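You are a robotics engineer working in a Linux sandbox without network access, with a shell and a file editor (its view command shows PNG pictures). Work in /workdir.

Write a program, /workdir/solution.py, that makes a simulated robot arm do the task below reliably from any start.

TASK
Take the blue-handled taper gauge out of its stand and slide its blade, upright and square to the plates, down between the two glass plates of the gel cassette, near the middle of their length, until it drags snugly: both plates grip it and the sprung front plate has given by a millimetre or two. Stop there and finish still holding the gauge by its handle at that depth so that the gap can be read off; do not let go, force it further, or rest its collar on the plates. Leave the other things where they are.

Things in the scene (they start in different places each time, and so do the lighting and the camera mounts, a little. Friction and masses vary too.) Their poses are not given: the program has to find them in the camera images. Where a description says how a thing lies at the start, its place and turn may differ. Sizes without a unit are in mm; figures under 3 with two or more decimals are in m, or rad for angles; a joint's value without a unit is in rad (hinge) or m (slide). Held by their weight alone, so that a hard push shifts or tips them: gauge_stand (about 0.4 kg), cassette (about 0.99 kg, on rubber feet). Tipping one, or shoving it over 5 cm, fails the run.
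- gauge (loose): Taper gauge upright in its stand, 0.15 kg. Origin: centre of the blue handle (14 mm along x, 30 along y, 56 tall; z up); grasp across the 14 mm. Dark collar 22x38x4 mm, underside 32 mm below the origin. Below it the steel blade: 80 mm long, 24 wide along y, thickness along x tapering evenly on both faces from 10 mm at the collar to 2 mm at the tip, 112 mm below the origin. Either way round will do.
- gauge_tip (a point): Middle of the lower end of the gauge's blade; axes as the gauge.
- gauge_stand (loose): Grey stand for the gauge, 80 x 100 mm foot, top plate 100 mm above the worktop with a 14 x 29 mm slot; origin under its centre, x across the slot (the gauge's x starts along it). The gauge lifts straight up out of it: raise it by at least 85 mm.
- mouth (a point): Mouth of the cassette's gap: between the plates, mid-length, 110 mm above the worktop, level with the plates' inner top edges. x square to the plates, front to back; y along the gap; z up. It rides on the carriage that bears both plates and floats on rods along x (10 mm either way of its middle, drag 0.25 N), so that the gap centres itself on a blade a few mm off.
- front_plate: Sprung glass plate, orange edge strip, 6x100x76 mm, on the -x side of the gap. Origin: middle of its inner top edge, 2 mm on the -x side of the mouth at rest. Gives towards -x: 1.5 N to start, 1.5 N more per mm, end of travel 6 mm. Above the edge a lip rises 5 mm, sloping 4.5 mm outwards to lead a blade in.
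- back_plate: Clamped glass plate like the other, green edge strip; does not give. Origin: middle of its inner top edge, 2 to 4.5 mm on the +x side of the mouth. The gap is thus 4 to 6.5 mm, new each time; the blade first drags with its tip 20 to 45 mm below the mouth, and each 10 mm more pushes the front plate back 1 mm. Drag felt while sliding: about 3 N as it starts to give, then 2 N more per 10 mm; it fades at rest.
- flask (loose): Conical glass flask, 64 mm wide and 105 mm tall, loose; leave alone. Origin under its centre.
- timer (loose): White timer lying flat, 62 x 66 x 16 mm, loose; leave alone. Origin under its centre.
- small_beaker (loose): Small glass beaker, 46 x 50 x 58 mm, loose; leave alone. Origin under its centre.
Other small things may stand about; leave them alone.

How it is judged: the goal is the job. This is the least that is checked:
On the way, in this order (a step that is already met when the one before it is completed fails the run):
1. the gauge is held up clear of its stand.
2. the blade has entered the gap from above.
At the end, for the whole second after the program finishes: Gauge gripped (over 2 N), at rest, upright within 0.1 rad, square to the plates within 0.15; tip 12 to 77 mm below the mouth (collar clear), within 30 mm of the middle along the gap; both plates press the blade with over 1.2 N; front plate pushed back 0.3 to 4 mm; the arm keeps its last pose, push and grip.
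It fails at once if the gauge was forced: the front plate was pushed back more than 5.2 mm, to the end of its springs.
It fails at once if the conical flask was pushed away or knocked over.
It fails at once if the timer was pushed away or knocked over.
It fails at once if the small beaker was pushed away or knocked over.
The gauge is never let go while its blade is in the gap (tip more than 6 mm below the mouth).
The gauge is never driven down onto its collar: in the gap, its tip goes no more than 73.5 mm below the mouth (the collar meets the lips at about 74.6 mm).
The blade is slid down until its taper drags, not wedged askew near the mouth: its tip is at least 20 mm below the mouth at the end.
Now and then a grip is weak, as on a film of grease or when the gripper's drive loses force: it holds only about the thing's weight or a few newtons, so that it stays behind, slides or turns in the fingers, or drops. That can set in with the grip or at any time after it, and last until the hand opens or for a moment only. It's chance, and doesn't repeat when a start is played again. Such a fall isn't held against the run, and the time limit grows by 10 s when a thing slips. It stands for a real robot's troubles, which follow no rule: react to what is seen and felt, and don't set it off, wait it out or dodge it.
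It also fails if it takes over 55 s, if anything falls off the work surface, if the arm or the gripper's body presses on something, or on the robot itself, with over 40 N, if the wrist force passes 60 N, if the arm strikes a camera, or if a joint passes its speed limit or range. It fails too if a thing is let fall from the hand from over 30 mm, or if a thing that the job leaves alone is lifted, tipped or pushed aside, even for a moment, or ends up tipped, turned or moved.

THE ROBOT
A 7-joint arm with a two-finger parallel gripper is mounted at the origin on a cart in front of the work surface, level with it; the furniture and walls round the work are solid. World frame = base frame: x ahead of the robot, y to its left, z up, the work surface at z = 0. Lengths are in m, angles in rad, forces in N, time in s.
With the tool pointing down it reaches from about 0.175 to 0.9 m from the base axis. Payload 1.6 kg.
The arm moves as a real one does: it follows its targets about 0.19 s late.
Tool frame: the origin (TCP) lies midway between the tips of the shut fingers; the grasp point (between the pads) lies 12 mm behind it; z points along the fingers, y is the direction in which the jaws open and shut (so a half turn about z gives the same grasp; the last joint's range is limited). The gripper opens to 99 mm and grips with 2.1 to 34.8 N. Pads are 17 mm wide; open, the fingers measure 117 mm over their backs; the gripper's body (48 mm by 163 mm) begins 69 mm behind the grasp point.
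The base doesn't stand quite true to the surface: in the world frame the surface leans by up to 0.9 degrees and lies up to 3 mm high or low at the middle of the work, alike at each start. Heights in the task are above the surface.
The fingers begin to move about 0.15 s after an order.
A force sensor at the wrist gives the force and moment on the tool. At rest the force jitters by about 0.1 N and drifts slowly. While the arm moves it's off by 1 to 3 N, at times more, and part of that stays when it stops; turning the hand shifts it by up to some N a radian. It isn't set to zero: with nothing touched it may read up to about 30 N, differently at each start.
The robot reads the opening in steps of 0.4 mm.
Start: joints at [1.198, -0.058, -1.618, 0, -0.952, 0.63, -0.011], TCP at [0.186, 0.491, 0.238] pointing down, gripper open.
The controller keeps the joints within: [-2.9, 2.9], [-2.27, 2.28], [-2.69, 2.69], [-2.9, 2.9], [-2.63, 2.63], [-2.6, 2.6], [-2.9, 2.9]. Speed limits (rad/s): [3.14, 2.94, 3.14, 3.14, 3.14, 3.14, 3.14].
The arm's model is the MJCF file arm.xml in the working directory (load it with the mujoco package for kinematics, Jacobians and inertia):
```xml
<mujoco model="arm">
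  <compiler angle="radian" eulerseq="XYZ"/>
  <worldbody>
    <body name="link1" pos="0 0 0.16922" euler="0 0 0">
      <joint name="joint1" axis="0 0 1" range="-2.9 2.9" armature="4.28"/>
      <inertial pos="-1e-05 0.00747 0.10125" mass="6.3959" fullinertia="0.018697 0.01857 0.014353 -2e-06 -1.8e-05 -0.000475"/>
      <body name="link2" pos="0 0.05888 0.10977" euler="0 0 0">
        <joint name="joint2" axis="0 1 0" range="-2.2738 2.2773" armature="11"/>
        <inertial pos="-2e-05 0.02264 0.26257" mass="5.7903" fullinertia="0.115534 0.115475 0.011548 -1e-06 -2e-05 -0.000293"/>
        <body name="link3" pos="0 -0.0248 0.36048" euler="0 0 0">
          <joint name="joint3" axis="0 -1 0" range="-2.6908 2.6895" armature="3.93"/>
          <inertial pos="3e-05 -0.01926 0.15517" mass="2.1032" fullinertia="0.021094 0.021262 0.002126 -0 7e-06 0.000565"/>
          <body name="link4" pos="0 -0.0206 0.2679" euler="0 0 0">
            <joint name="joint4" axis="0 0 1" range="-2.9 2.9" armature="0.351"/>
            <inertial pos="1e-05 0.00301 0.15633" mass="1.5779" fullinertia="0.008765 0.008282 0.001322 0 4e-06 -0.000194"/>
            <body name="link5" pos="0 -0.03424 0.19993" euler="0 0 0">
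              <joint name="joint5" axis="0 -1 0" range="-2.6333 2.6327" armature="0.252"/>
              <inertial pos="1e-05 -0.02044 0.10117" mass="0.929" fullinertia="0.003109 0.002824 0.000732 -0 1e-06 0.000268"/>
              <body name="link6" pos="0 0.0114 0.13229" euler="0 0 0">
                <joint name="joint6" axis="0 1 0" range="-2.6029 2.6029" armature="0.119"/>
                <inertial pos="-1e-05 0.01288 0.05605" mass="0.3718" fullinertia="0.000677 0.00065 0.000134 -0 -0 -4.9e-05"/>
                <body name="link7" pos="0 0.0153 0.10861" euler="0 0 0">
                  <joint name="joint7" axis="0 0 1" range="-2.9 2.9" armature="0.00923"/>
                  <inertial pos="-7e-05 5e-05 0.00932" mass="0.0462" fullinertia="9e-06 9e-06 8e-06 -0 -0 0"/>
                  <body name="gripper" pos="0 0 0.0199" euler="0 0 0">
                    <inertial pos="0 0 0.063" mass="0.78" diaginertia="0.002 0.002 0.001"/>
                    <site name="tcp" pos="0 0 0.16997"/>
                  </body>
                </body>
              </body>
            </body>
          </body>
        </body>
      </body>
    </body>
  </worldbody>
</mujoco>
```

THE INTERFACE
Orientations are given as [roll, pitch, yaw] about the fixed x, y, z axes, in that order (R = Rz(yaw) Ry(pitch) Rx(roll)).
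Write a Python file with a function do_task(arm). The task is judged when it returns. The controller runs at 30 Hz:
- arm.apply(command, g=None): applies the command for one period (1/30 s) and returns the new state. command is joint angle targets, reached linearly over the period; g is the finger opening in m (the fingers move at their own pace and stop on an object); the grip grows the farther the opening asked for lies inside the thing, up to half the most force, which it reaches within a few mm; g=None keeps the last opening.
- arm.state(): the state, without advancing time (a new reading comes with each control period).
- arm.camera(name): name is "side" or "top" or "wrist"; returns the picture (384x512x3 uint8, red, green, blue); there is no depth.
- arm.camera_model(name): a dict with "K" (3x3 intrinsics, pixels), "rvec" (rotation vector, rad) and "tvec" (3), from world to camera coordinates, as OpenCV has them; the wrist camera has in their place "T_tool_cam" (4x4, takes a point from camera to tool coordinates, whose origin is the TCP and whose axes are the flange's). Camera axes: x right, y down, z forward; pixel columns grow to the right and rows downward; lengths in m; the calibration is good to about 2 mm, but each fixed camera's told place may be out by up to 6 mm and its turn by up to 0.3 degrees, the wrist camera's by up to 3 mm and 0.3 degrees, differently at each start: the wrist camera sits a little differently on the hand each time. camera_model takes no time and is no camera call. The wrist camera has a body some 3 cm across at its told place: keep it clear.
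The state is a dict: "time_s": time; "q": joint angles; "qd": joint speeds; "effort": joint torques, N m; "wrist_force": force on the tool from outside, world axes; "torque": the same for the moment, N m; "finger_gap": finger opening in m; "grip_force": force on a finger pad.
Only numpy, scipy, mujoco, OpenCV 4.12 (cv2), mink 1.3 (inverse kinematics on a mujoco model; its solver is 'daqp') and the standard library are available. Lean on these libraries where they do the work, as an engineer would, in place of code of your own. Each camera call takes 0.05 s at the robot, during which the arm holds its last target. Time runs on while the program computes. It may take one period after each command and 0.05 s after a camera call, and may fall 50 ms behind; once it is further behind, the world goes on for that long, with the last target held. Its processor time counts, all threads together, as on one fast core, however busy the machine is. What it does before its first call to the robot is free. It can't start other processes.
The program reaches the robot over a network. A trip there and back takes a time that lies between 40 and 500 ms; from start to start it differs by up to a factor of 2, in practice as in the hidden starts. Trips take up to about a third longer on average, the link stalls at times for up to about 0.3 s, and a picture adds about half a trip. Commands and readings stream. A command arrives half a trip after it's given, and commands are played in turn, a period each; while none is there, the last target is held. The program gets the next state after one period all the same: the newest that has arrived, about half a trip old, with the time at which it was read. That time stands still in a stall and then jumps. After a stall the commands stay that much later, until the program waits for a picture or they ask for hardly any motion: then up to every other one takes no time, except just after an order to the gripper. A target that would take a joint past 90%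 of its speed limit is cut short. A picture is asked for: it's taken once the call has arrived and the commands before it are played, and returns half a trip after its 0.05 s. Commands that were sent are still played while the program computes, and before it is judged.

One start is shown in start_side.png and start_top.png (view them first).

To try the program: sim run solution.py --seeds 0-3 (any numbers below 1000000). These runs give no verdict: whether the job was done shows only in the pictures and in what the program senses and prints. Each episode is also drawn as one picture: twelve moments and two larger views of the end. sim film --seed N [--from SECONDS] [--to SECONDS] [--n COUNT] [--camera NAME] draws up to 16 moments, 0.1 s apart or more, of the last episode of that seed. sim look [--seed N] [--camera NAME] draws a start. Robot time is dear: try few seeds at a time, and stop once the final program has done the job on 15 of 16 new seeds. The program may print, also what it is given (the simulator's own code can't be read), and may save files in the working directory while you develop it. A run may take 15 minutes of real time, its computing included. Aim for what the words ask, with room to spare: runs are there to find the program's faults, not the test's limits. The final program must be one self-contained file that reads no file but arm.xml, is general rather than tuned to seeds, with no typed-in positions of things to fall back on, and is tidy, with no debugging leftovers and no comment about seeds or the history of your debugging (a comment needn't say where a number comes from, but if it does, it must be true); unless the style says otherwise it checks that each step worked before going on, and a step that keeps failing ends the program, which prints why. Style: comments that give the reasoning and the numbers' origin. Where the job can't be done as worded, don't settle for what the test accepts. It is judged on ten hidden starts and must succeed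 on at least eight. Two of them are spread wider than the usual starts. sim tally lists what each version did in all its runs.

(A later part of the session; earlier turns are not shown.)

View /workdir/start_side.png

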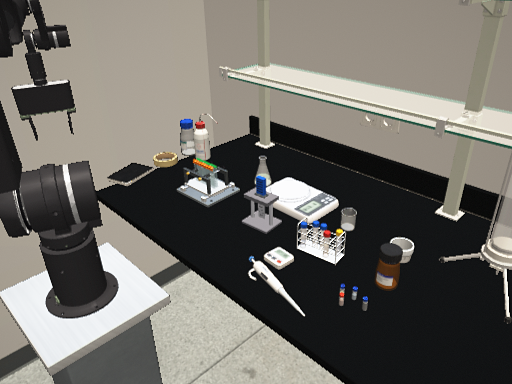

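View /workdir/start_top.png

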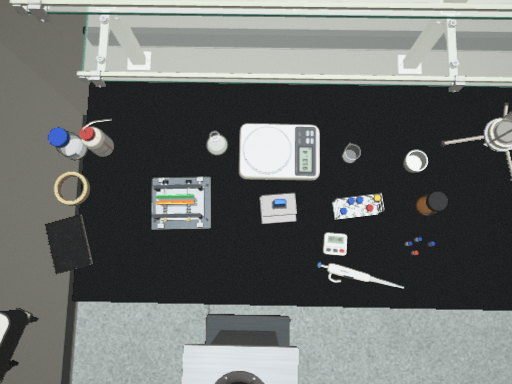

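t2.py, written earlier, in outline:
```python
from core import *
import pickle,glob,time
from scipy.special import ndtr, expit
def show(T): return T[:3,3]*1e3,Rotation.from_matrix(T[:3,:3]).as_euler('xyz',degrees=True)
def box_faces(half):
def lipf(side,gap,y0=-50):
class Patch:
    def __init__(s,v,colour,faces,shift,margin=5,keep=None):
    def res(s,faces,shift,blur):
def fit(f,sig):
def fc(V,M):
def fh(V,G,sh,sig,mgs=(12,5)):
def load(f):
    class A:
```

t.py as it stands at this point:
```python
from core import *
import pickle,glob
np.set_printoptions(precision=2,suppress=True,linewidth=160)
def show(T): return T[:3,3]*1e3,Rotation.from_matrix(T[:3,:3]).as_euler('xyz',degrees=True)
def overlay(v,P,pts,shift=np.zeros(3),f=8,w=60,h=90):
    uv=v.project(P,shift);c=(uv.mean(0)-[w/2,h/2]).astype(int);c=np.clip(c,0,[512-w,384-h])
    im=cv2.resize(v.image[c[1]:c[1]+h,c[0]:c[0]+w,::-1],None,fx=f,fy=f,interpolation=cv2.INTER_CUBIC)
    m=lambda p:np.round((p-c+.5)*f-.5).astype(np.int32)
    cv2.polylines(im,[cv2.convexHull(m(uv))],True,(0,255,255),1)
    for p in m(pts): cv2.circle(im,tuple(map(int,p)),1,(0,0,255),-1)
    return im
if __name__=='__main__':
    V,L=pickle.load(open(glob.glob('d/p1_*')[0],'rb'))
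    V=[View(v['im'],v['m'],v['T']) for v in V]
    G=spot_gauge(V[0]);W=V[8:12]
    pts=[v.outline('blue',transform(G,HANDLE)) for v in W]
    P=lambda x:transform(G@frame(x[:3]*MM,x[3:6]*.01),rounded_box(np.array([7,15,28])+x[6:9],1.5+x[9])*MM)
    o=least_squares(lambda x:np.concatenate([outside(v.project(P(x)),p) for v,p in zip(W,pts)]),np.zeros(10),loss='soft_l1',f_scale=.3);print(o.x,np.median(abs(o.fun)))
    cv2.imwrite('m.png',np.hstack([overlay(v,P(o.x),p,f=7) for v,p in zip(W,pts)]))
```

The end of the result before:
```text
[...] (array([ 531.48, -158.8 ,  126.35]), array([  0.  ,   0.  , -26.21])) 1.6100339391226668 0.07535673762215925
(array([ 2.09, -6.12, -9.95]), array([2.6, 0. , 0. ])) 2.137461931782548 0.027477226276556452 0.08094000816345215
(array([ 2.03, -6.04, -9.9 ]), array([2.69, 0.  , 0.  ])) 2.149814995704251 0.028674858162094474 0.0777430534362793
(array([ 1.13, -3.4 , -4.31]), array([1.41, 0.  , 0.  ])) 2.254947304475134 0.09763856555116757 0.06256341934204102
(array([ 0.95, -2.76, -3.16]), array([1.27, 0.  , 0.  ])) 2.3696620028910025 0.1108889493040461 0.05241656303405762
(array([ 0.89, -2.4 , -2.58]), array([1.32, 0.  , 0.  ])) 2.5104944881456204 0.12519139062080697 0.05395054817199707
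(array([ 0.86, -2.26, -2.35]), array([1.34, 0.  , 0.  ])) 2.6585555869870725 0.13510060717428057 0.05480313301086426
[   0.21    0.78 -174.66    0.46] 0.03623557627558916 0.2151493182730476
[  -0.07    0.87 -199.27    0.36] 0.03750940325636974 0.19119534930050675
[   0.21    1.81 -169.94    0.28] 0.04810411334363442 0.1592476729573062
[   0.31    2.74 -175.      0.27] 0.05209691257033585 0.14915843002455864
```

```bash
cd /workdir; cat > t3.py <<'E'
from t2 import *
def shape(V,G,sh):
    half=np.array([7,15,28])*MM
    for mg in (9,5):
        P=[Patch(v,'blue',transform(G,box_faces(half)),sh,mg) for v in V]
        x,e=fit(lambda x:np.concatenate([p.res(transform(G@upright(x[:3],x[3]),box_faces(half+x[4:7])),sh,1.3*np.exp(x[7])) for p in P]),[.01,.01,.01,.1,.003,.003,.003,.5])
        G=G@upright(x[:3],x[3]);half=half+x[4:7]
    print(show(G),half*1e3,1.3*np.exp(x[7]),e)
    return G,half
V,L=pickle.load(open(glob.glob('d/p1_*')[0],'rb'))
V=[View(v['im'],v['m'],v['T']) for v in V]
shape(V[8:12],upright([.469,-.162,.132],.42),np.zeros(3))
V=load('d/r_000*');sh=np.array([-1.5,-1.7,0])*MM
G,h=shape(V[4:7],upright([.531,-.158,.132],-.45),sh)
from t import overlay
cv2.imwrite('m.png',np.hstack([overlay(v,transform(G,box_faces(h)).reshape(-1,3),np.zeros((0,2)),sh,f=7,w=60,h=130) for v in V[4:8]]))
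E
python t3.py
```

View /workdir/m.png

```text
(array([ 468.61, -161.85,  131.17]), array([ 0.  ,  0.  , 23.83])) [ 6.28 14.16 28.65] 1.4541435466140034 0.034703720189553824
(array([ 531.22, -157.24,  129.99]), array([  0.  ,   0.  , -25.35])) [ 6.15 14.06 28.76] 1.6907333543269374 0.04574582728614756
```

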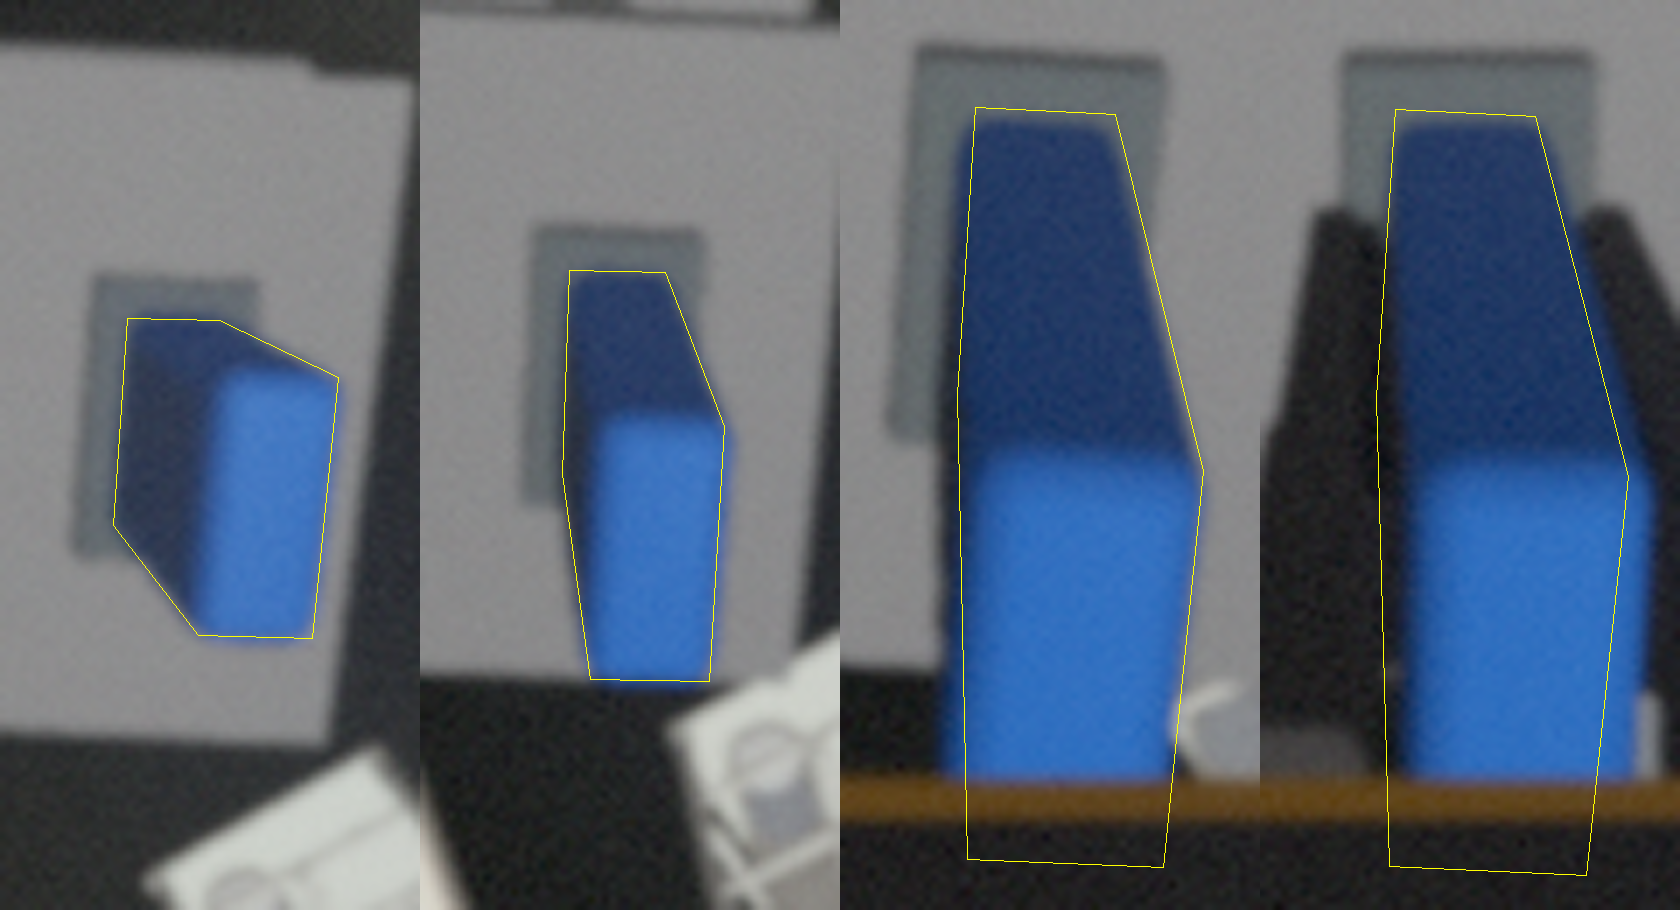

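```bash
cd /workdir; cat > solution.py <<'E'
"""Slide the taper gauge into the gel cassette until it drags snugly.

The fixed cameras find the things roughly and the wrist camera measures them. The wrist force
tells where the taper begins to drag; the blade goes 15 mm past that point, and a picture of the
plates confirms that the front one has given by 1 to 2 mm.

Units are m, rad, N and s. Poses are 4x4 matrices. Sizes are the task's unless a comment says
that they were measured.
"""
import cv2
import mink
import mujoco
import numpy as np
from numpy.linalg import inv, norm
from scipy.optimize import least_squares
from scipy.spatial.transform import Rotation
from scipy.special import expit

cv2.setNumThreads(1)  # the time of all threads is charged, so more of them gain nothing

MM = 1e-3
PERIOD = 1 / 30

MOUTH_HEIGHT = 110 * MM
STOWED_HEIGHT = 132 * MM  # the collar, 32 mm below the gauge's origin, lies on the 100 mm stand
TIP = 112 * MM            # from the gauge's origin down to its tip
TIP_THICKNESS = 2 * MM
TAPER = 0.1               # the blade thickens by 8 mm over 80 mm

GIVE = 1.5 * MM           # the middle of "a millimetre or two"
DEEPEST = 67 * MM         # the widest gap needs 45 + 15 mm; 73.5 mm is the limit
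HOVER = 15 * MM           # tip above the mouth before entry, 10 mm clear of the lips
SLIDE_SPEED = 15 * MM     # per s: news of the drag takes about 0.5 s, half of the 15 mm left to go

# The fingertips stop 5 mm short of the collar (28 mm below the origin), which allows for the
# camera's 3 mm. Held this low, the gauge has the whole handle to slide down before it is lost,
# and if the drag pushes it up, the fingertips bear on the collar and still drive it.
GRASP_DEPTH = 23 * MM
PAD_SETBACK = 12 * MM     # from the TCP back to the grasp point
OPEN = 45 * MM            # 15 mm of room on each side of the handle
FIRM_GRIP = 8.0           # a sound grip reads 17 N (measured)
ATTEMPTS = 4


class Setback(Exception):
    """A step did not work, but a new grasp may put it right."""


class Failure(Exception):
    """The job cannot go on."""


# ---------------------------------------------------------------- geometry

def frame(position=(0, 0, 0), angles=(0, 0, 0)):
    pose = np.eye(4)
    pose[:3, :3] = Rotation.from_euler("xyz", angles).as_matrix()
    pose[:3, 3] = position
    return pose


def upright(position, yaw):
    return frame(position, (0, 0, yaw))


def raised(pose, height):
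    return frame((0, 0, height)) @ pose


def transform(pose, points):
    return np.asarray(points) @ pose[:3, :3].T + pose[:3, 3]


def heading(pose):
    return np.arctan2(pose[1, 0], pose[0, 0])


def wrap(angle):
    return (angle + np.pi) % (2 * np.pi) - np.pi


# The hand in the frame of a thing below it: fingers down, jaws along x, camera on the +y side.
HAND_DOWN = frame(angles=(np.pi, 0, -np.pi / 2))
GRASP = frame((0, 0, -GRASP_DEPTH)) @ HAND_DOWN


def handle_faces(swell=0.0):
    """The handle's faces as quadrilaterals, wound anticlockwise seen from outside.

    Its edges are rounded, so the bright top looks 0.9 mm smaller all round (measured). Glare
    makes it look wider again, which `swell` takes up.
    """
    def ring(inset, z):
        x, y = 7 * MM + swell - inset, 15 * MM - inset
        return np.array([(x, y, z), (-x, y, z), (-x, -y, z), (x, -y, z)])

    low, high = ring(0.3 * MM, -28 * MM), ring(0.9 * MM, 28 * MM)
    sides = [(low[i - 1], low[i], high[i], high[i - 1]) for i in range(4)]
    return np.array([high, low[::-1], *sides])


def lip_faces(side, gap):
    """A plate's coloured top in the mouth's frame; `side` is -1 for the front, +1 for the back.

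    It is a roof: the lip rises 5 mm over 4.5 mm, and the colour ends 9 mm out (measured).
    """
    section = [(side * (gap / 2 + x * MM), z * MM) for x, z in ((0, 0), (4.5, 5), (9, 1))]
    end = 50 * MM
    return np.array([[(x0, -end, z0), (x1, -end, z1), (x1, end, z1), (x0, end, z0)][::side]
                     for (x0, z0), (x1, z1) in zip(section, section[1:])])


# ---------------------------------------------------------------- vision

# Per colour: HSV bounds for finding it, and RGB weights that cancel on grey for measuring it.
COLOURS = {"orange": ((5, 85, 90), (21, 255, 255), (1, 0, -1)),
           "green": ((50, 65, 50), (82, 255, 255), (-0.5, 1, -0.5)),
           "blue": ((98, 100, 50), (125, 255, 255), (-1, 0, 1))}
PLATES = ((-1, "orange"), (1, "green"))
LINEAR = (np.arange(256) / 255) ** 2.2  # blur mixes light, so edges are unbiased only without gamma
HAND_ROW = 295  # the gripper's body fills the wrist picture from about row 305 down (measured)


class View:
    """A picture with its camera's pose. `shift` is the wrist camera's offset from its told place."""

    def __init__(self, image, model, hand, shift):
        self.image, self.K, self.hand = image, np.array(model["K"]), hand
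        if "T_tool_cam" in model:
            self.pose = hand @ frame(shift) @ model["T_tool_cam"]
        else:
            to_camera = frame(np.ravel(model["tvec"]))
            to_camera[:3, :3] = Rotation.from_rotvec(np.ravel(model["rvec"])).as_matrix()
            self.pose = inv(to_camera)

    def project(self, points, shift=(0, 0, 0)):
        eye = self.pose[:3, 3] + self.hand[:3, :3] @ shift
        rays = (points - eye) @ self.pose[:3, :3] @ self.K.T
        return rays[..., :2] / rays[..., 2:]

    def at_height(self, pixels, z):
        rays = np.c_[pixels, np.ones(len(pixels))] @ inv(self.K).T @ self.pose[:3, :3].T
        return self.pose[:3, 3] + rays * ((z - self.pose[2, 3]) / rays[:, 2:])

    def mask(self, colour):
        return cv2.inRange(cv2.cvtColor(self.image, cv2.COLOR_RGB2HSV), *COLOURS[colour][:2])

    def blobs(self, colour, least=25):
        count, labels, stats, _ = cv2.connectedComponentsWithStats(self.mask(colour))
        return [cv2.findNonZero((labels == i).view(np.uint8))[:, 0]
                for i in range(1, count) if stats[i, cv2.CC_STAT_AREA] >= least]

    def silhouette(self, points, margin=0):
        mask = np.zeros(self.image.shape[:2], np.uint8)
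        corners = np.round(self.project(points.reshape(-1, 3))).astype(np.int32)
        cv2.fillConvexPoly(mask, cv2.convexHull(corners), 1)
        return cv2.dilate(mask, np.ones((2 * margin + 1,) * 2, np.uint8))


class Patch:
    """The pixels round a coloured thing, to be compared with a drawing of its faces."""

    def __init__(self, view, colour, faces, margin, last_row=HAND_ROW):
        rows, columns = np.nonzero(view.silhouette(faces, margin)[:last_row])
        if len(rows) < 50:
            raise Setback(f"the {colour} part is out of the wrist camera's sight")
        self.view = view
        self.pixels = np.array([columns, rows, np.ones(len(rows))])
        chroma = LINEAR[view.image[rows, columns]] @ COLOURS[colour][2]
        chroma /= max(np.percentile(chroma, 95), 0.02)
        self.weight = 1 / np.sqrt(np.abs(chroma) + 0.1)  # lets shaded faces count too
        self.seen = chroma * self.weight
        self.contrast = np.mean((self.weight * (chroma - chroma.mean())) ** 2)

    def mismatch(self, faces, blur, shift=(0, 0, 0)):
        """Drawing less picture, in units of the patch's contrast.

        Each face gets the flat shade that fits best, so the lighting does not matter.
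        """
        corners = self.view.project(faces, shift)
        edges = np.roll(corners, -1, axis=1) - corners
        normals = edges[..., ::-1] * (1, -1)
        facing = (corners * normals).sum((1, 2)) < 0
        normals = normals[facing] / norm(normals[facing], axis=2, keepdims=True)
        lines = np.dstack([normals, -(normals * corners[facing]).sum(2)])
        inside = expit(lines @ self.pixels * 1.7 / blur)  # close to a Gaussian edge of that width
        cover = np.maximum(inside[:, :2] + inside[:, 2:] - 1, 0).prod(1)
        basis = np.vstack([cover, self.pixels[2]]) * self.weight
        shades = np.linalg.solve(basis @ basis.T + np.eye(len(basis)), basis @ self.seen)
        return (shades @ basis - self.seen) / np.sqrt(self.contrast)


def fit(mismatch, spreads):
    """Fit corrections of about the size of `spreads`, and the blur, to pictures.

    Returns them and the share of the contrast left unexplained: near 0 if the thing was found.
    """
    def residuals(u):
        return np.r_[mismatch(u[1:] * spreads, 1.4 * np.exp(0.4 * u[0])), u]

    count = len(spreads) + 1
    result = least_squares(residuals, np.zeros(count), bounds=(-5, 5), ftol=2e-3, max_nfev=15)
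    return result.x[1:] * spreads, np.mean(result.fun[:-count] ** 2)


def bar(points):
    """Centre, (length, width) and crosswise heading of an evenly filled rectangle of points."""
    variances, axes = np.linalg.eigh(np.cov(points[:, :2].T))
    return points.mean(0), np.sqrt(12 * np.abs(variances[::-1])), np.arctan2(axes[1, 0], axes[0, 0])


def spot_mouth(view):
    """Rough pose of the mouth: an orange and a green 100 mm bar that lie side by side."""
    oranges, greens = ([bar(view.at_height(blob, MOUTH_HEIGHT + 3 * MM)) for blob in view.blobs(colour)]
                       for _, colour in PLATES)

    def misfit(pair):
        return norm(pair[0][0] - pair[1][0]) + sum(abs(size[0] - 0.1) for _, size, _ in pair)

    pair = min(((a, b) for a in oranges for b in greens), key=misfit, default=None)
    if pair is None or misfit(pair) > 0.08:
        raise Failure("the cassette's orange and green strips are not to be seen")
    (front, _, _), (back, _, yaw) = pair
    if (back - front)[:2] @ (np.cos(yaw), np.sin(yaw)) < 0:
        yaw += np.pi
    return upright([*(front + back)[:2] / 2, MOUTH_HEIGHT], yaw)


def spot_gauge(top, side):
    """Rough pose of the gauge in its stand.

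    Caps and tubes are just as blue. Only the handle has the right size from above and is also
    blue in the side picture where a handle at the stand's height would be.
    """
    blue = side.mask("blue") > 0
    handle_blobs = []
    for blob in top.blobs("blue"):
        centre, size, yaw = bar(top.at_height(blob, STOWED_HEIGHT + 22 * MM))  # mostly its top face
        pose = upright([*centre[:2], STOWED_HEIGHT], yaw)
        faces = transform(pose, handle_faces())
        area = side.silhouette(faces).sum()
        support = blue[side.silhouette(faces, 5) > 0].sum() / max(area, 1)  # 5 px: calibration
        handle_blobs.append((norm(size - (32 * MM, 16 * MM)) / (15 * MM) + max(0.7 - support, 0) * 2, pose))
    misfit, pose = min(handle_blobs, key=lambda entry: entry[0], default=(np.inf, None))
    if misfit > 2:
        raise Failure("the gauge's blue handle is not to be seen")
    return pose


def fit_mouth(views):
    """The mouth's pose, the gap and the wrist camera's offset, from views a quarter turn apart.

    The offset turns with the hand and the cassette does not, which tells the two apart.
    """
    mouth = spot_mouth(views[-1])
    patches = [(side, Patch(view, colour, transform(spot_mouth(view), lip_faces(side, 5.5 * MM)), 4))
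               for view in views for side, colour in PLATES]

    def mismatch(x, blur):
        pose = mouth @ upright(x[:3], x[3])
        return np.concatenate([patch.mismatch(transform(pose, lip_faces(side, 5.5 * MM + x[4])),
                                              blur, (x[5], x[6], 0)) for side, patch in patches])

    x, unexplained = fit(mismatch, np.array([5 * MM, 5 * MM, 5 * MM, 0.05, 2 * MM, 3 * MM, 3 * MM]))
    print('DBG mouth', x*1e3, unexplained)
    if unexplained > 0.3:
        raise Failure("the wrist pictures do not match the cassette")
    return mouth @ upright(x[:3], x[3]), np.array([x[5], x[6], 0])


def fit_gap(view, mouth):
    """The mouth's pose and the gap as they are now, with the gauge hiding the plates' far half."""
    towards_camera = -view.hand[:3, 0]
    last_row = int(view.project(mouth[:3, 3] + 20 * MM * towards_camera)[1])
    gap = 6 * MM
    for margin in (8, 4):
        patches = [(side, Patch(view, colour, transform(mouth, lip_faces(side, gap)), margin, last_row))
                   for side, colour in PLATES]

        def mismatch(x, blur):
            pose = mouth @ frame((x[0], x[1], 0))
            return np.concatenate([patch.mismatch(transform(pose, lip_faces(side, gap + x[2])), blur)
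                                   for side, patch in patches])

        x, unexplained = fit(mismatch, np.full(3, 3 * MM))
        mouth, gap = mouth @ frame((x[0], x[1], 0)), gap + x[2]
    print('DBG gap', mouth[:3,3]*1e3, gap*1e3, unexplained)
    if unexplained > 0.3:
        raise Setback("the plates are not where they were")
    return mouth, gap


def fit_handle(views, pose, moves, spreads, margins=(10, 5)):
    """Refine the handle's pose. `moves(x)` is the correction, in the gauge's own frame."""
    for margin in margins:
        patches = [Patch(view, "blue", transform(pose, handle_faces()), margin) for view in views]

        def mismatch(x, blur):
            faces = transform(pose @ moves(x[1:]), handle_faces(x[0]))
            return np.concatenate([patch.mismatch(faces, blur) for patch in patches])

        x, unexplained = fit(mismatch, np.array([0.3 * MM, *spreads]))
        pose = pose @ moves(x[1:])
    print('DBG handle', pose[:3,3]*1e3, x*1e3, unexplained)
    return pose, unexplained


def recentre(view, pose):
    """Shift a rough pose of the handle sideways on to the nearest blue blob of a wrist picture."""
    expected = cv2.findNonZero(view.silhouette(transform(pose, handle_faces())))[:, 0]
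    centres = [blob.mean(0) for blob in view.blobs("blue", len(expected) // 3)]
    if not centres:
        raise Setback("the wrist camera does not see the handle")
    nearest = min(centres, key=lambda centre: norm(centre - expected.mean(0)))
    was, now = view.at_height(np.array([expected.mean(0), nearest]), pose[2, 3] + 10 * MM)
    return frame(now - was) @ pose


# ---------------------------------------------------------------- motion

class Robot:
    """Straight-line moves of the hand, and pictures that know where they were taken."""

    def __init__(self, arm):
        self.arm = arm
        model = mujoco.MjModel.from_xml_path("arm.xml")
        self.kinematics = mink.Configuration(model)
        self.reach = mink.FrameTask("tcp", "site", position_cost=1.0, orientation_cost=0.5)
        self.posture = mink.PostureTask(model, cost=1e-3)  # keeps the spare joint from wandering
        self.limits = [mink.ConfigurationLimit(model)]
        self.camera_shift = np.zeros(3)
        self.state = arm.state()
        self.q = np.array(self.state["q"])
        self.target = self.pose()

    def pose(self):
        """Where the hand was at the newest reading."""
        self.kinematics.update(self.state["q"])
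        return self.kinematics.get_transform_frame_to_world("tcp", "site").as_matrix()

    def step(self, target=None, opening=None):
        if target is not None:
            self.kinematics.update(self.q)
            self.reach.set_target(mink.SE3.from_matrix(target))
            self.posture.set_target(self.q)
            for _ in range(2):
                change = mink.solve_ik(self.kinematics, [self.reach, self.posture], 1.0, "daqp",
                                       damping=1e-8, limits=self.limits)
                self.kinematics.integrate_inplace(change, 1.0)
            if norm(self.reach.compute_error(self.kinematics)) > 5 * MM:
                raise Failure("the hand cannot reach where it has to go")
            self.q, self.target = self.kinematics.q, target
        self.state = self.arm.apply(self.q, opening)

    def move(self, goal, speed=0.4, opening=None):
        """Minimum-jerk move, whose peaks are 1.875 L/T in speed and 5.8 L/T^2 in acceleration.

        1.8 rad/s leaves the wrist well under its limit; 1 m/s^2 adds little to the grip's load.
        """
        start = self.target
        shift = goal[:3, 3] - start[:3, 3]
        turn = Rotation.from_matrix(goal[:3, :3] @ start[:3, :3].T).as_rotvec()
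        duration = max(1.875 * norm(shift) / speed, 1.875 * norm(turn) / 1.8, np.sqrt(5.8 * norm(shift)))
        for u in np.linspace(0, 1, int(duration / PERIOD) + 3)[1:]:
            share = u ** 3 * (10 - 15 * u + 6 * u ** 2)
            pose = frame(start[:3, 3] + share * shift)
            pose[:3, :3] = Rotation.from_rotvec(share * turn).as_matrix() @ start[:3, :3]
            self.step(pose, opening)

    def wait(self, seconds, opening=None):
        for _ in range(round(seconds / PERIOD)):
            self.step(opening=opening)

    def look(self, camera="wrist", settle=0.3):
        """Take a picture once the arm, 0.19 s behind its targets, has come to rest."""
        self.wait(settle)
        image = self.arm.camera(camera)
        self.state = self.arm.state()
        return View(image, self.arm.camera_model(camera), self.pose(), self.camera_shift)

    def last_joint(self, pose):
        """The last joint's angle with the hand turned the short way to HAND_DOWN over `pose`."""
        here = self.target @ inv(HAND_DOWN)
        swing = np.arctan2(pose[1, 3], pose[0, 3]) - np.arctan2(here[1, 3], here[0, 3])
        return self.q[6] + swing - wrap(heading(pose) - heading(here))

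    def either_way(self, pose):
        """`pose` or its half turn: the nearer to the hand, if the last joint has 0.3 rad to spare."""
        here = heading(self.target @ inv(HAND_DOWN))
        ways = [pose, pose @ upright((0, 0, 0), np.pi)]
        return min(ways, key=lambda way: (abs(self.last_joint(way)) > 2.6, abs(wrap(heading(way) - here))))


# ---------------------------------------------------------------- the job

class Job:
    def __init__(self, arm):
        self.robot = Robot(arm)
        self.mouth = None   # pose of the cassette's mouth
        self.gauge = None   # pose of the gauge where it last stood
        self.held = None    # pose of the gauge in the hand's frame

    def run(self):
        self.survey()
        for _ in range(ATTEMPTS):
            try:
                self.measure_gauge()
                self.grasp()
                self.lift()
                self.slide_in(*self.line_up())
                return
            except Setback as setback:
                print(f"{self.robot.state['time_s']:.1f} s: {setback}")
                self.start_over()
        raise Failure(f"{ATTEMPTS} attempts came to nothing")

    def survey(self):
        """Find both things from afar, then measure the cassette, which lies on the hand's way."""
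        robot = self.robot
        top, side = robot.look("top", settle=0), robot.look("side", settle=0)
        self.gauge = spot_gauge(top, side)
        along = robot.either_way(spot_mouth(top))
        across = along @ upright((0, 0, 0), np.copysign(np.pi / 2, robot.last_joint(along)))
        views = []
        for pose in (across, along):
            # The camera sits 73 mm behind and 12 mm beside the TCP: this puts it nearly over the gap.
            robot.move(pose @ frame((12 * MM, -45 * MM, 80 * MM)) @ HAND_DOWN, opening=OPEN)
            views.append(robot.look())
        self.mouth, robot.camera_shift = fit_mouth(views)

    def measure_gauge(self):
        """Two wrist pictures, 50 mm apart for depth, with the fingertips 30 mm above the handle."""
        robot = self.robot
        rough = robot.either_way(self.gauge)
        robot.move(rough @ frame((-25 * MM, -45 * MM, 65 * MM)) @ HAND_DOWN, opening=OPEN)
        first = robot.look()
        rough = recentre(first, rough)
        robot.move(rough @ frame((0, 0, 55 * MM)) @ HAND_DOWN)
        pose, unexplained = fit_handle([first, robot.look()], rough, lambda x: upright(x[:3], x[3]),
                                       [5 * MM, 5 * MM, 5 * MM, 0.15])
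        if unexplained > 0.3:
            raise Setback("what the wrist camera sees is not an upright handle")
        self.gauge = pose

    def holding(self):
        return 12 * MM < self.robot.state["finger_gap"] < 17 * MM

    def check_grip(self):
        if not self.holding():
            raise Setback("the handle is not between the fingers")
        if self.robot.state["grip_force"] < FIRM_GRIP:
            raise Setback(f"the grip is weak, {self.robot.state['grip_force']:.1f} N")

    def grasp(self):
        robot = self.robot
        robot.move(self.gauge @ GRASP, speed=0.15)
        robot.wait(0.15)
        robot.wait(0.2, opening=0.0)
        view = robot.look()
        self.held = inv(view.hand) @ self.gauge
        self.check_grip()
        # The jaws have squared and centred the handle. Noting where the camera now sees it
        # cancels what is left of the camera's error when the blade is aimed at the gap.
        squared = view.hand @ inv(GRASP)
        squared[2, 3] = self.gauge[2, 3]
        pose, unexplained = fit_handle([view], squared, lambda x: frame((x[0], x[1], 0)), [2 * MM, 2 * MM], (8,))
        if unexplained > 0.3:
            raise Setback("the handle does not sit squarely in the fingers")
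        self.held = inv(view.hand) @ pose

    def track_gauge(self, view):
        """Update the gauge's pose in the hand; returns how far its tip has moved there.

        Between flat pads it can slide along its length and turn about the grasp point.
        """
        if not self.holding():
            raise Setback("the gauge has slipped out of the fingers")
        pivot = transform(inv(self.held), (0, 0, -PAD_SETBACK))

        def moves(x):
            return frame(pivot, (x[2], 0, 0)) @ frame((x[0], 0, x[1]) - pivot)

        spreads = [0.5 * MM, 5 * MM, 0.05]
        before = view.hand @ self.held
        pose, unexplained = fit_handle([view], before, moves, spreads, (8,))
        if unexplained > 0.1:  # perhaps it has gone further than the fit can follow: search
            patch = Patch(view, "blue", transform(before, handle_faces()), 25)
            guesses = [before @ moves((0, slide * MM, turn))
                       for slide in range(-40, 41, 8) for turn in (-0.3, -0.15, 0, 0.15, 0.3)]
            guess = min(guesses, key=lambda g: norm(patch.mismatch(transform(g, handle_faces()), 3)))
            pose, unexplained = min((pose, unexplained), fit_handle([view], guess, moves, spreads),
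                                    key=lambda result: result[1])
        if unexplained > 0.4:
            raise Setback("the handle is not to be seen in the fingers")
        change = inv(before) @ pose
        slide, turn = change[2, 3], np.arctan2(change[2, 1], change[1, 1])
        print('DBG track', round(slide*1e3,2), round(turn,3))
        if abs(slide) < 2 * MM and abs(turn) < 0.03:  # within the fit's scatter
            return 0.0
        self.held = inv(view.hand) @ pose
        return norm(transform(change, (0, 0, -TIP)) - (0, 0, -TIP))

    def place(self, pose, speed=0.4):
        """Move the hand so that the held gauge comes to `pose`."""
        self.robot.move(pose @ inv(self.held), speed)

    def carried(self, hand=None):
        """Pose of the gauge's tip with the hand at `hand`, by default at its target."""
        return (self.robot.target if hand is None else hand) @ self.held @ frame((0, 0, -TIP))

    def lift(self):
        """Check the hold with the tip still in the slot, where a gauge that slips comes to no harm."""
        robot = self.robot
        robot.move(raised(robot.target, 65 * MM), speed=0.2)
        if self.track_gauge(robot.look(settle=0.2)):
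            raise Setback("the gauge is sliding in the fingers")
        self.check_grip()
        self.rise_clear()

    def rise_clear(self):
        """Straight up until the tip is 25 mm above the mouth, and so above the stand and the flask."""
        rise = self.mouth[2, 3] + 25 * MM - self.carried()[2, 3]
        if rise > 0:
            self.robot.move(raised(self.robot.target, rise), speed=0.2)

    def line_up(self):
        """Hold the tip just over the gap; returns the gap as it looks before the blade is in it."""
        robot = self.robot
        self.place(raised(robot.either_way(self.mouth), TIP + HOVER + 5 * MM))
        view = robot.look()
        self.track_gauge(view)
        self.check_grip()
        self.mouth, gap = fit_gap(view, self.mouth)
        self.place(raised(robot.either_way(self.mouth), TIP + HOVER))
        return (gap,)

    def depth(self, hand=None):
        return self.mouth[2, 3] - self.carried(hand)[2, 3]

    def feel_way_down(self, gap):
        """Slide down until the drag sets in and on for GIVE; returns the depth where it set in."""
        robot = self.robot
        expected = (gap - TIP_THICKNESS) / TAPER
        # Should no drag be felt, stop where the plate has given about 2 mm going by the picture.
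        goal = min(expected + 15 * MM, DEEPEST)
        depths, forces, onset = [], [], None
        while self.depth() < goal:
            robot.step(raised(robot.target, -SLIDE_SPEED * PERIOD))
            if not self.holding():
                raise Setback("the gauge has slipped out of the fingers")
            depths.append(self.depth(robot.pose()))
            forces.append(robot.state["wrist_force"][2])
            # The sensor has no zero, so take one from the stretch where the blade must be free.
            free = [f for d, f in zip(depths, forces) if d < 12 * MM]
            drag = np.array(forces[-5:]) - np.median(free)
            if np.median(drag) > (5.0 if depths[-1] < 12 * MM else 14.0):
                raise Setback("the blade has struck something")
            if onset is None and drag.min() > 1.2 and depths[-1] > max(expected - 18 * MM, 15 * MM):
                onset = depths[-5]
                goal = min(onset + GIVE / TAPER, DEEPEST)
        print('DBG onset', onset, expected, np.median(drag), np.std(free))
        return onset

    def slide_in(self, gap):
        robot = self.robot
        onset = self.feel_way_down(gap)
        for _ in range(4):
            view = robot.look()
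            moved = self.track_gauge(view)
            mouth, gap_now = fit_gap(view, self.mouth)
            give, depth = gap_now - gap, self.depth(view.hand)
            tilt = np.arccos(min(self.carried(view.hand)[2, 2], 1))
            if robot.state["grip_force"] < 2.5:
                raise Setback("the grip has all but gone")
            if abs(give - GIVE) < 0.4 * MM and tilt < 0.05:
                print(f"Done: the tip is {depth / MM:.0f} mm below the mouth and the front plate "
                      f"has given {give / MM:.1f} mm.")
                return
            print('DBG adjust', give, depth, tilt)
            depth = np.clip(depth + (GIVE - give) / TAPER, 30 * MM, DEEPEST)
            self.place(raised(robot.either_way(self.mouth), TIP - depth), speed=0.03)
        raise Setback("the front plate does not give as it should")

    def start_over(self):
        robot = self.robot
        if self.holding():
            if norm(self.carried()[:2, 3] - self.gauge[:2, 3]) > 10 * MM:
                raise Failure("far from stand")
            robot.move(raised(robot.target, self.gauge[2, 3] + 1.5 * MM - TIP - self.carried()[2, 3]), speed=0.15)
            robot.wait(0.2)
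        robot.wait(0.3, opening=OPEN)
        robot.move(raised(robot.target, max(self.gauge[2, 3] + 65 * MM - robot.target[2, 3], 0)))


def do_task(arm):
    try:
        Job(arm).run()
    except (Failure, Setback) as reason:
        print(f"Stopped: {reason}.")
E
cat > t4.py <<'E'
from solution import *
import pickle,glob,time
np.set_printoptions(precision=2,suppress=True,linewidth=160)
def load(f):
    L,P=pickle.load(open(glob.glob(f)[0],'rb'))
    class A:
        def state(s): return L[0][2]
    r=Robot(A())
    def mk(i,sh=np.zeros(3)):
        p=P[i];r.state=p[3];return View(p[1],p[2],r.pose(),sh)
    return mk,A,P
if __name__=='__main__':
    mk,A,P=load('d/r_000*');t=time.time()
    G=spot_gauge(mk(0),mk(1));print(G[:3,3],heading(G),spot_mouth(mk(0)),time.time()-t)
    M,sh=fit_mouth([mk(2),mk(3)]);print(M[:3,3]*1e3,time.time()-t)
    if np.cos(heading(G))<0:G=G@upright((0,0,0),np.pi)
    G=recentre(mk(4,sh),G);print(G[:3,3]*1e3)
    G,u=fit_handle([mk(4,sh),mk(5,sh)],G,lambda x: upright(x[:3], x[3]),[5 * MM, 5 * MM, 5 * MM, 0.15]);print(heading(G),time.time()-t)
    v=mk(7,sh);sq=v.hand@inv(GRASP);sq[2,3]=G[2,3]
    p,u=fit_handle([v],sq,lambda x: frame((x[0], x[1], 0)), [2 * MM, 2 * MM], (8,))
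    j=Job(A());j.held=inv(v.hand)@p;j.holding=lambda:True
    for i in range(7,13): j.track_gauge(mk(i,sh));print(time.time()-t)
    for i in range(9,13): fit_gap(mk(i,sh),M)
E
OMP_NUM_THREADS=1 python t4.py
```

```text
[ 0.53 -0.15  0.13] 2.6898566199825753 [[ 0.94 -0.35  0.    0.51]
 [ 0.35  0.94  0.    0.25]
 [ 0.    0.    1.    0.11]
 [ 0.    0.    0.    1.  ]] 0.03323626518249512
DBG mouth [ 1.63  3.11  5.99 -2.05  0.29 -1.59 -1.7 ] 0.015182949684501549
[516.98 245.32 115.99] 0.2039961814880371
[ 531.93 -157.53  132.  ]
DBG handle [ 531.44 -157.62  129.57] [ 0.13  0.01 -0.01 -0.05  0.36] 0.010069153874312689
-0.46025837800378777 0.30612897872924805
DBG handle [ 532.48 -158.57  129.56] [ 0.2   0.89 -0.65] 0.00858995412619147
DBG handle [ 532.49 -158.54  129.76] [ 0.17 -0.    0.19 -2.44] 0.0086081963629274
DBG track 0.19 -0.002
0.39437031745910645
DBG handle [ 533.07 -158.77  239.13] [ 0.18 -0.05  0.12 -1.22] 0.008865376560993166
DBG track 0.12 -0.001
0.4276418685913086
DBG handle [518.19 244.8  239.  ] [  0.37  -0.31   0.91 -11.94] 0.01854816096461794
DBG track 0.92 -0.012
0.48282790184020996
DBG handle [518.04 244.92 215.11] [  0.37  -0.32   0.97 -13.07] 0.020409671654244385
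DBG track 0.98 -0.013
0.5359907150268555
DBG handle [518.09 244.95 183.26] [  0.37  -0.32   1.07 -13.82] 0.021625930646282314
DBG track 1.08 -0.014
0.590595006942749
DBG handle [518.06 244.98 173.39] [  0.37  -0.36   1.29 -16.51] 0.02197219208406828
DBG track 1.3 -0.017
0.6462991237640381
DBG gap [517.1  245.72 115.99] 5.733679209502345 0.005438178304389431
DBG gap [516.85 245.54 115.99] 5.855295069104624 0.006520950149109054
DBG gap [517.14 245.57 115.99] 6.819038258996877 0.00946232784830891
DBG gap [517.24 245.61 115.99] 7.757860055248467 0.010170095086455819
```

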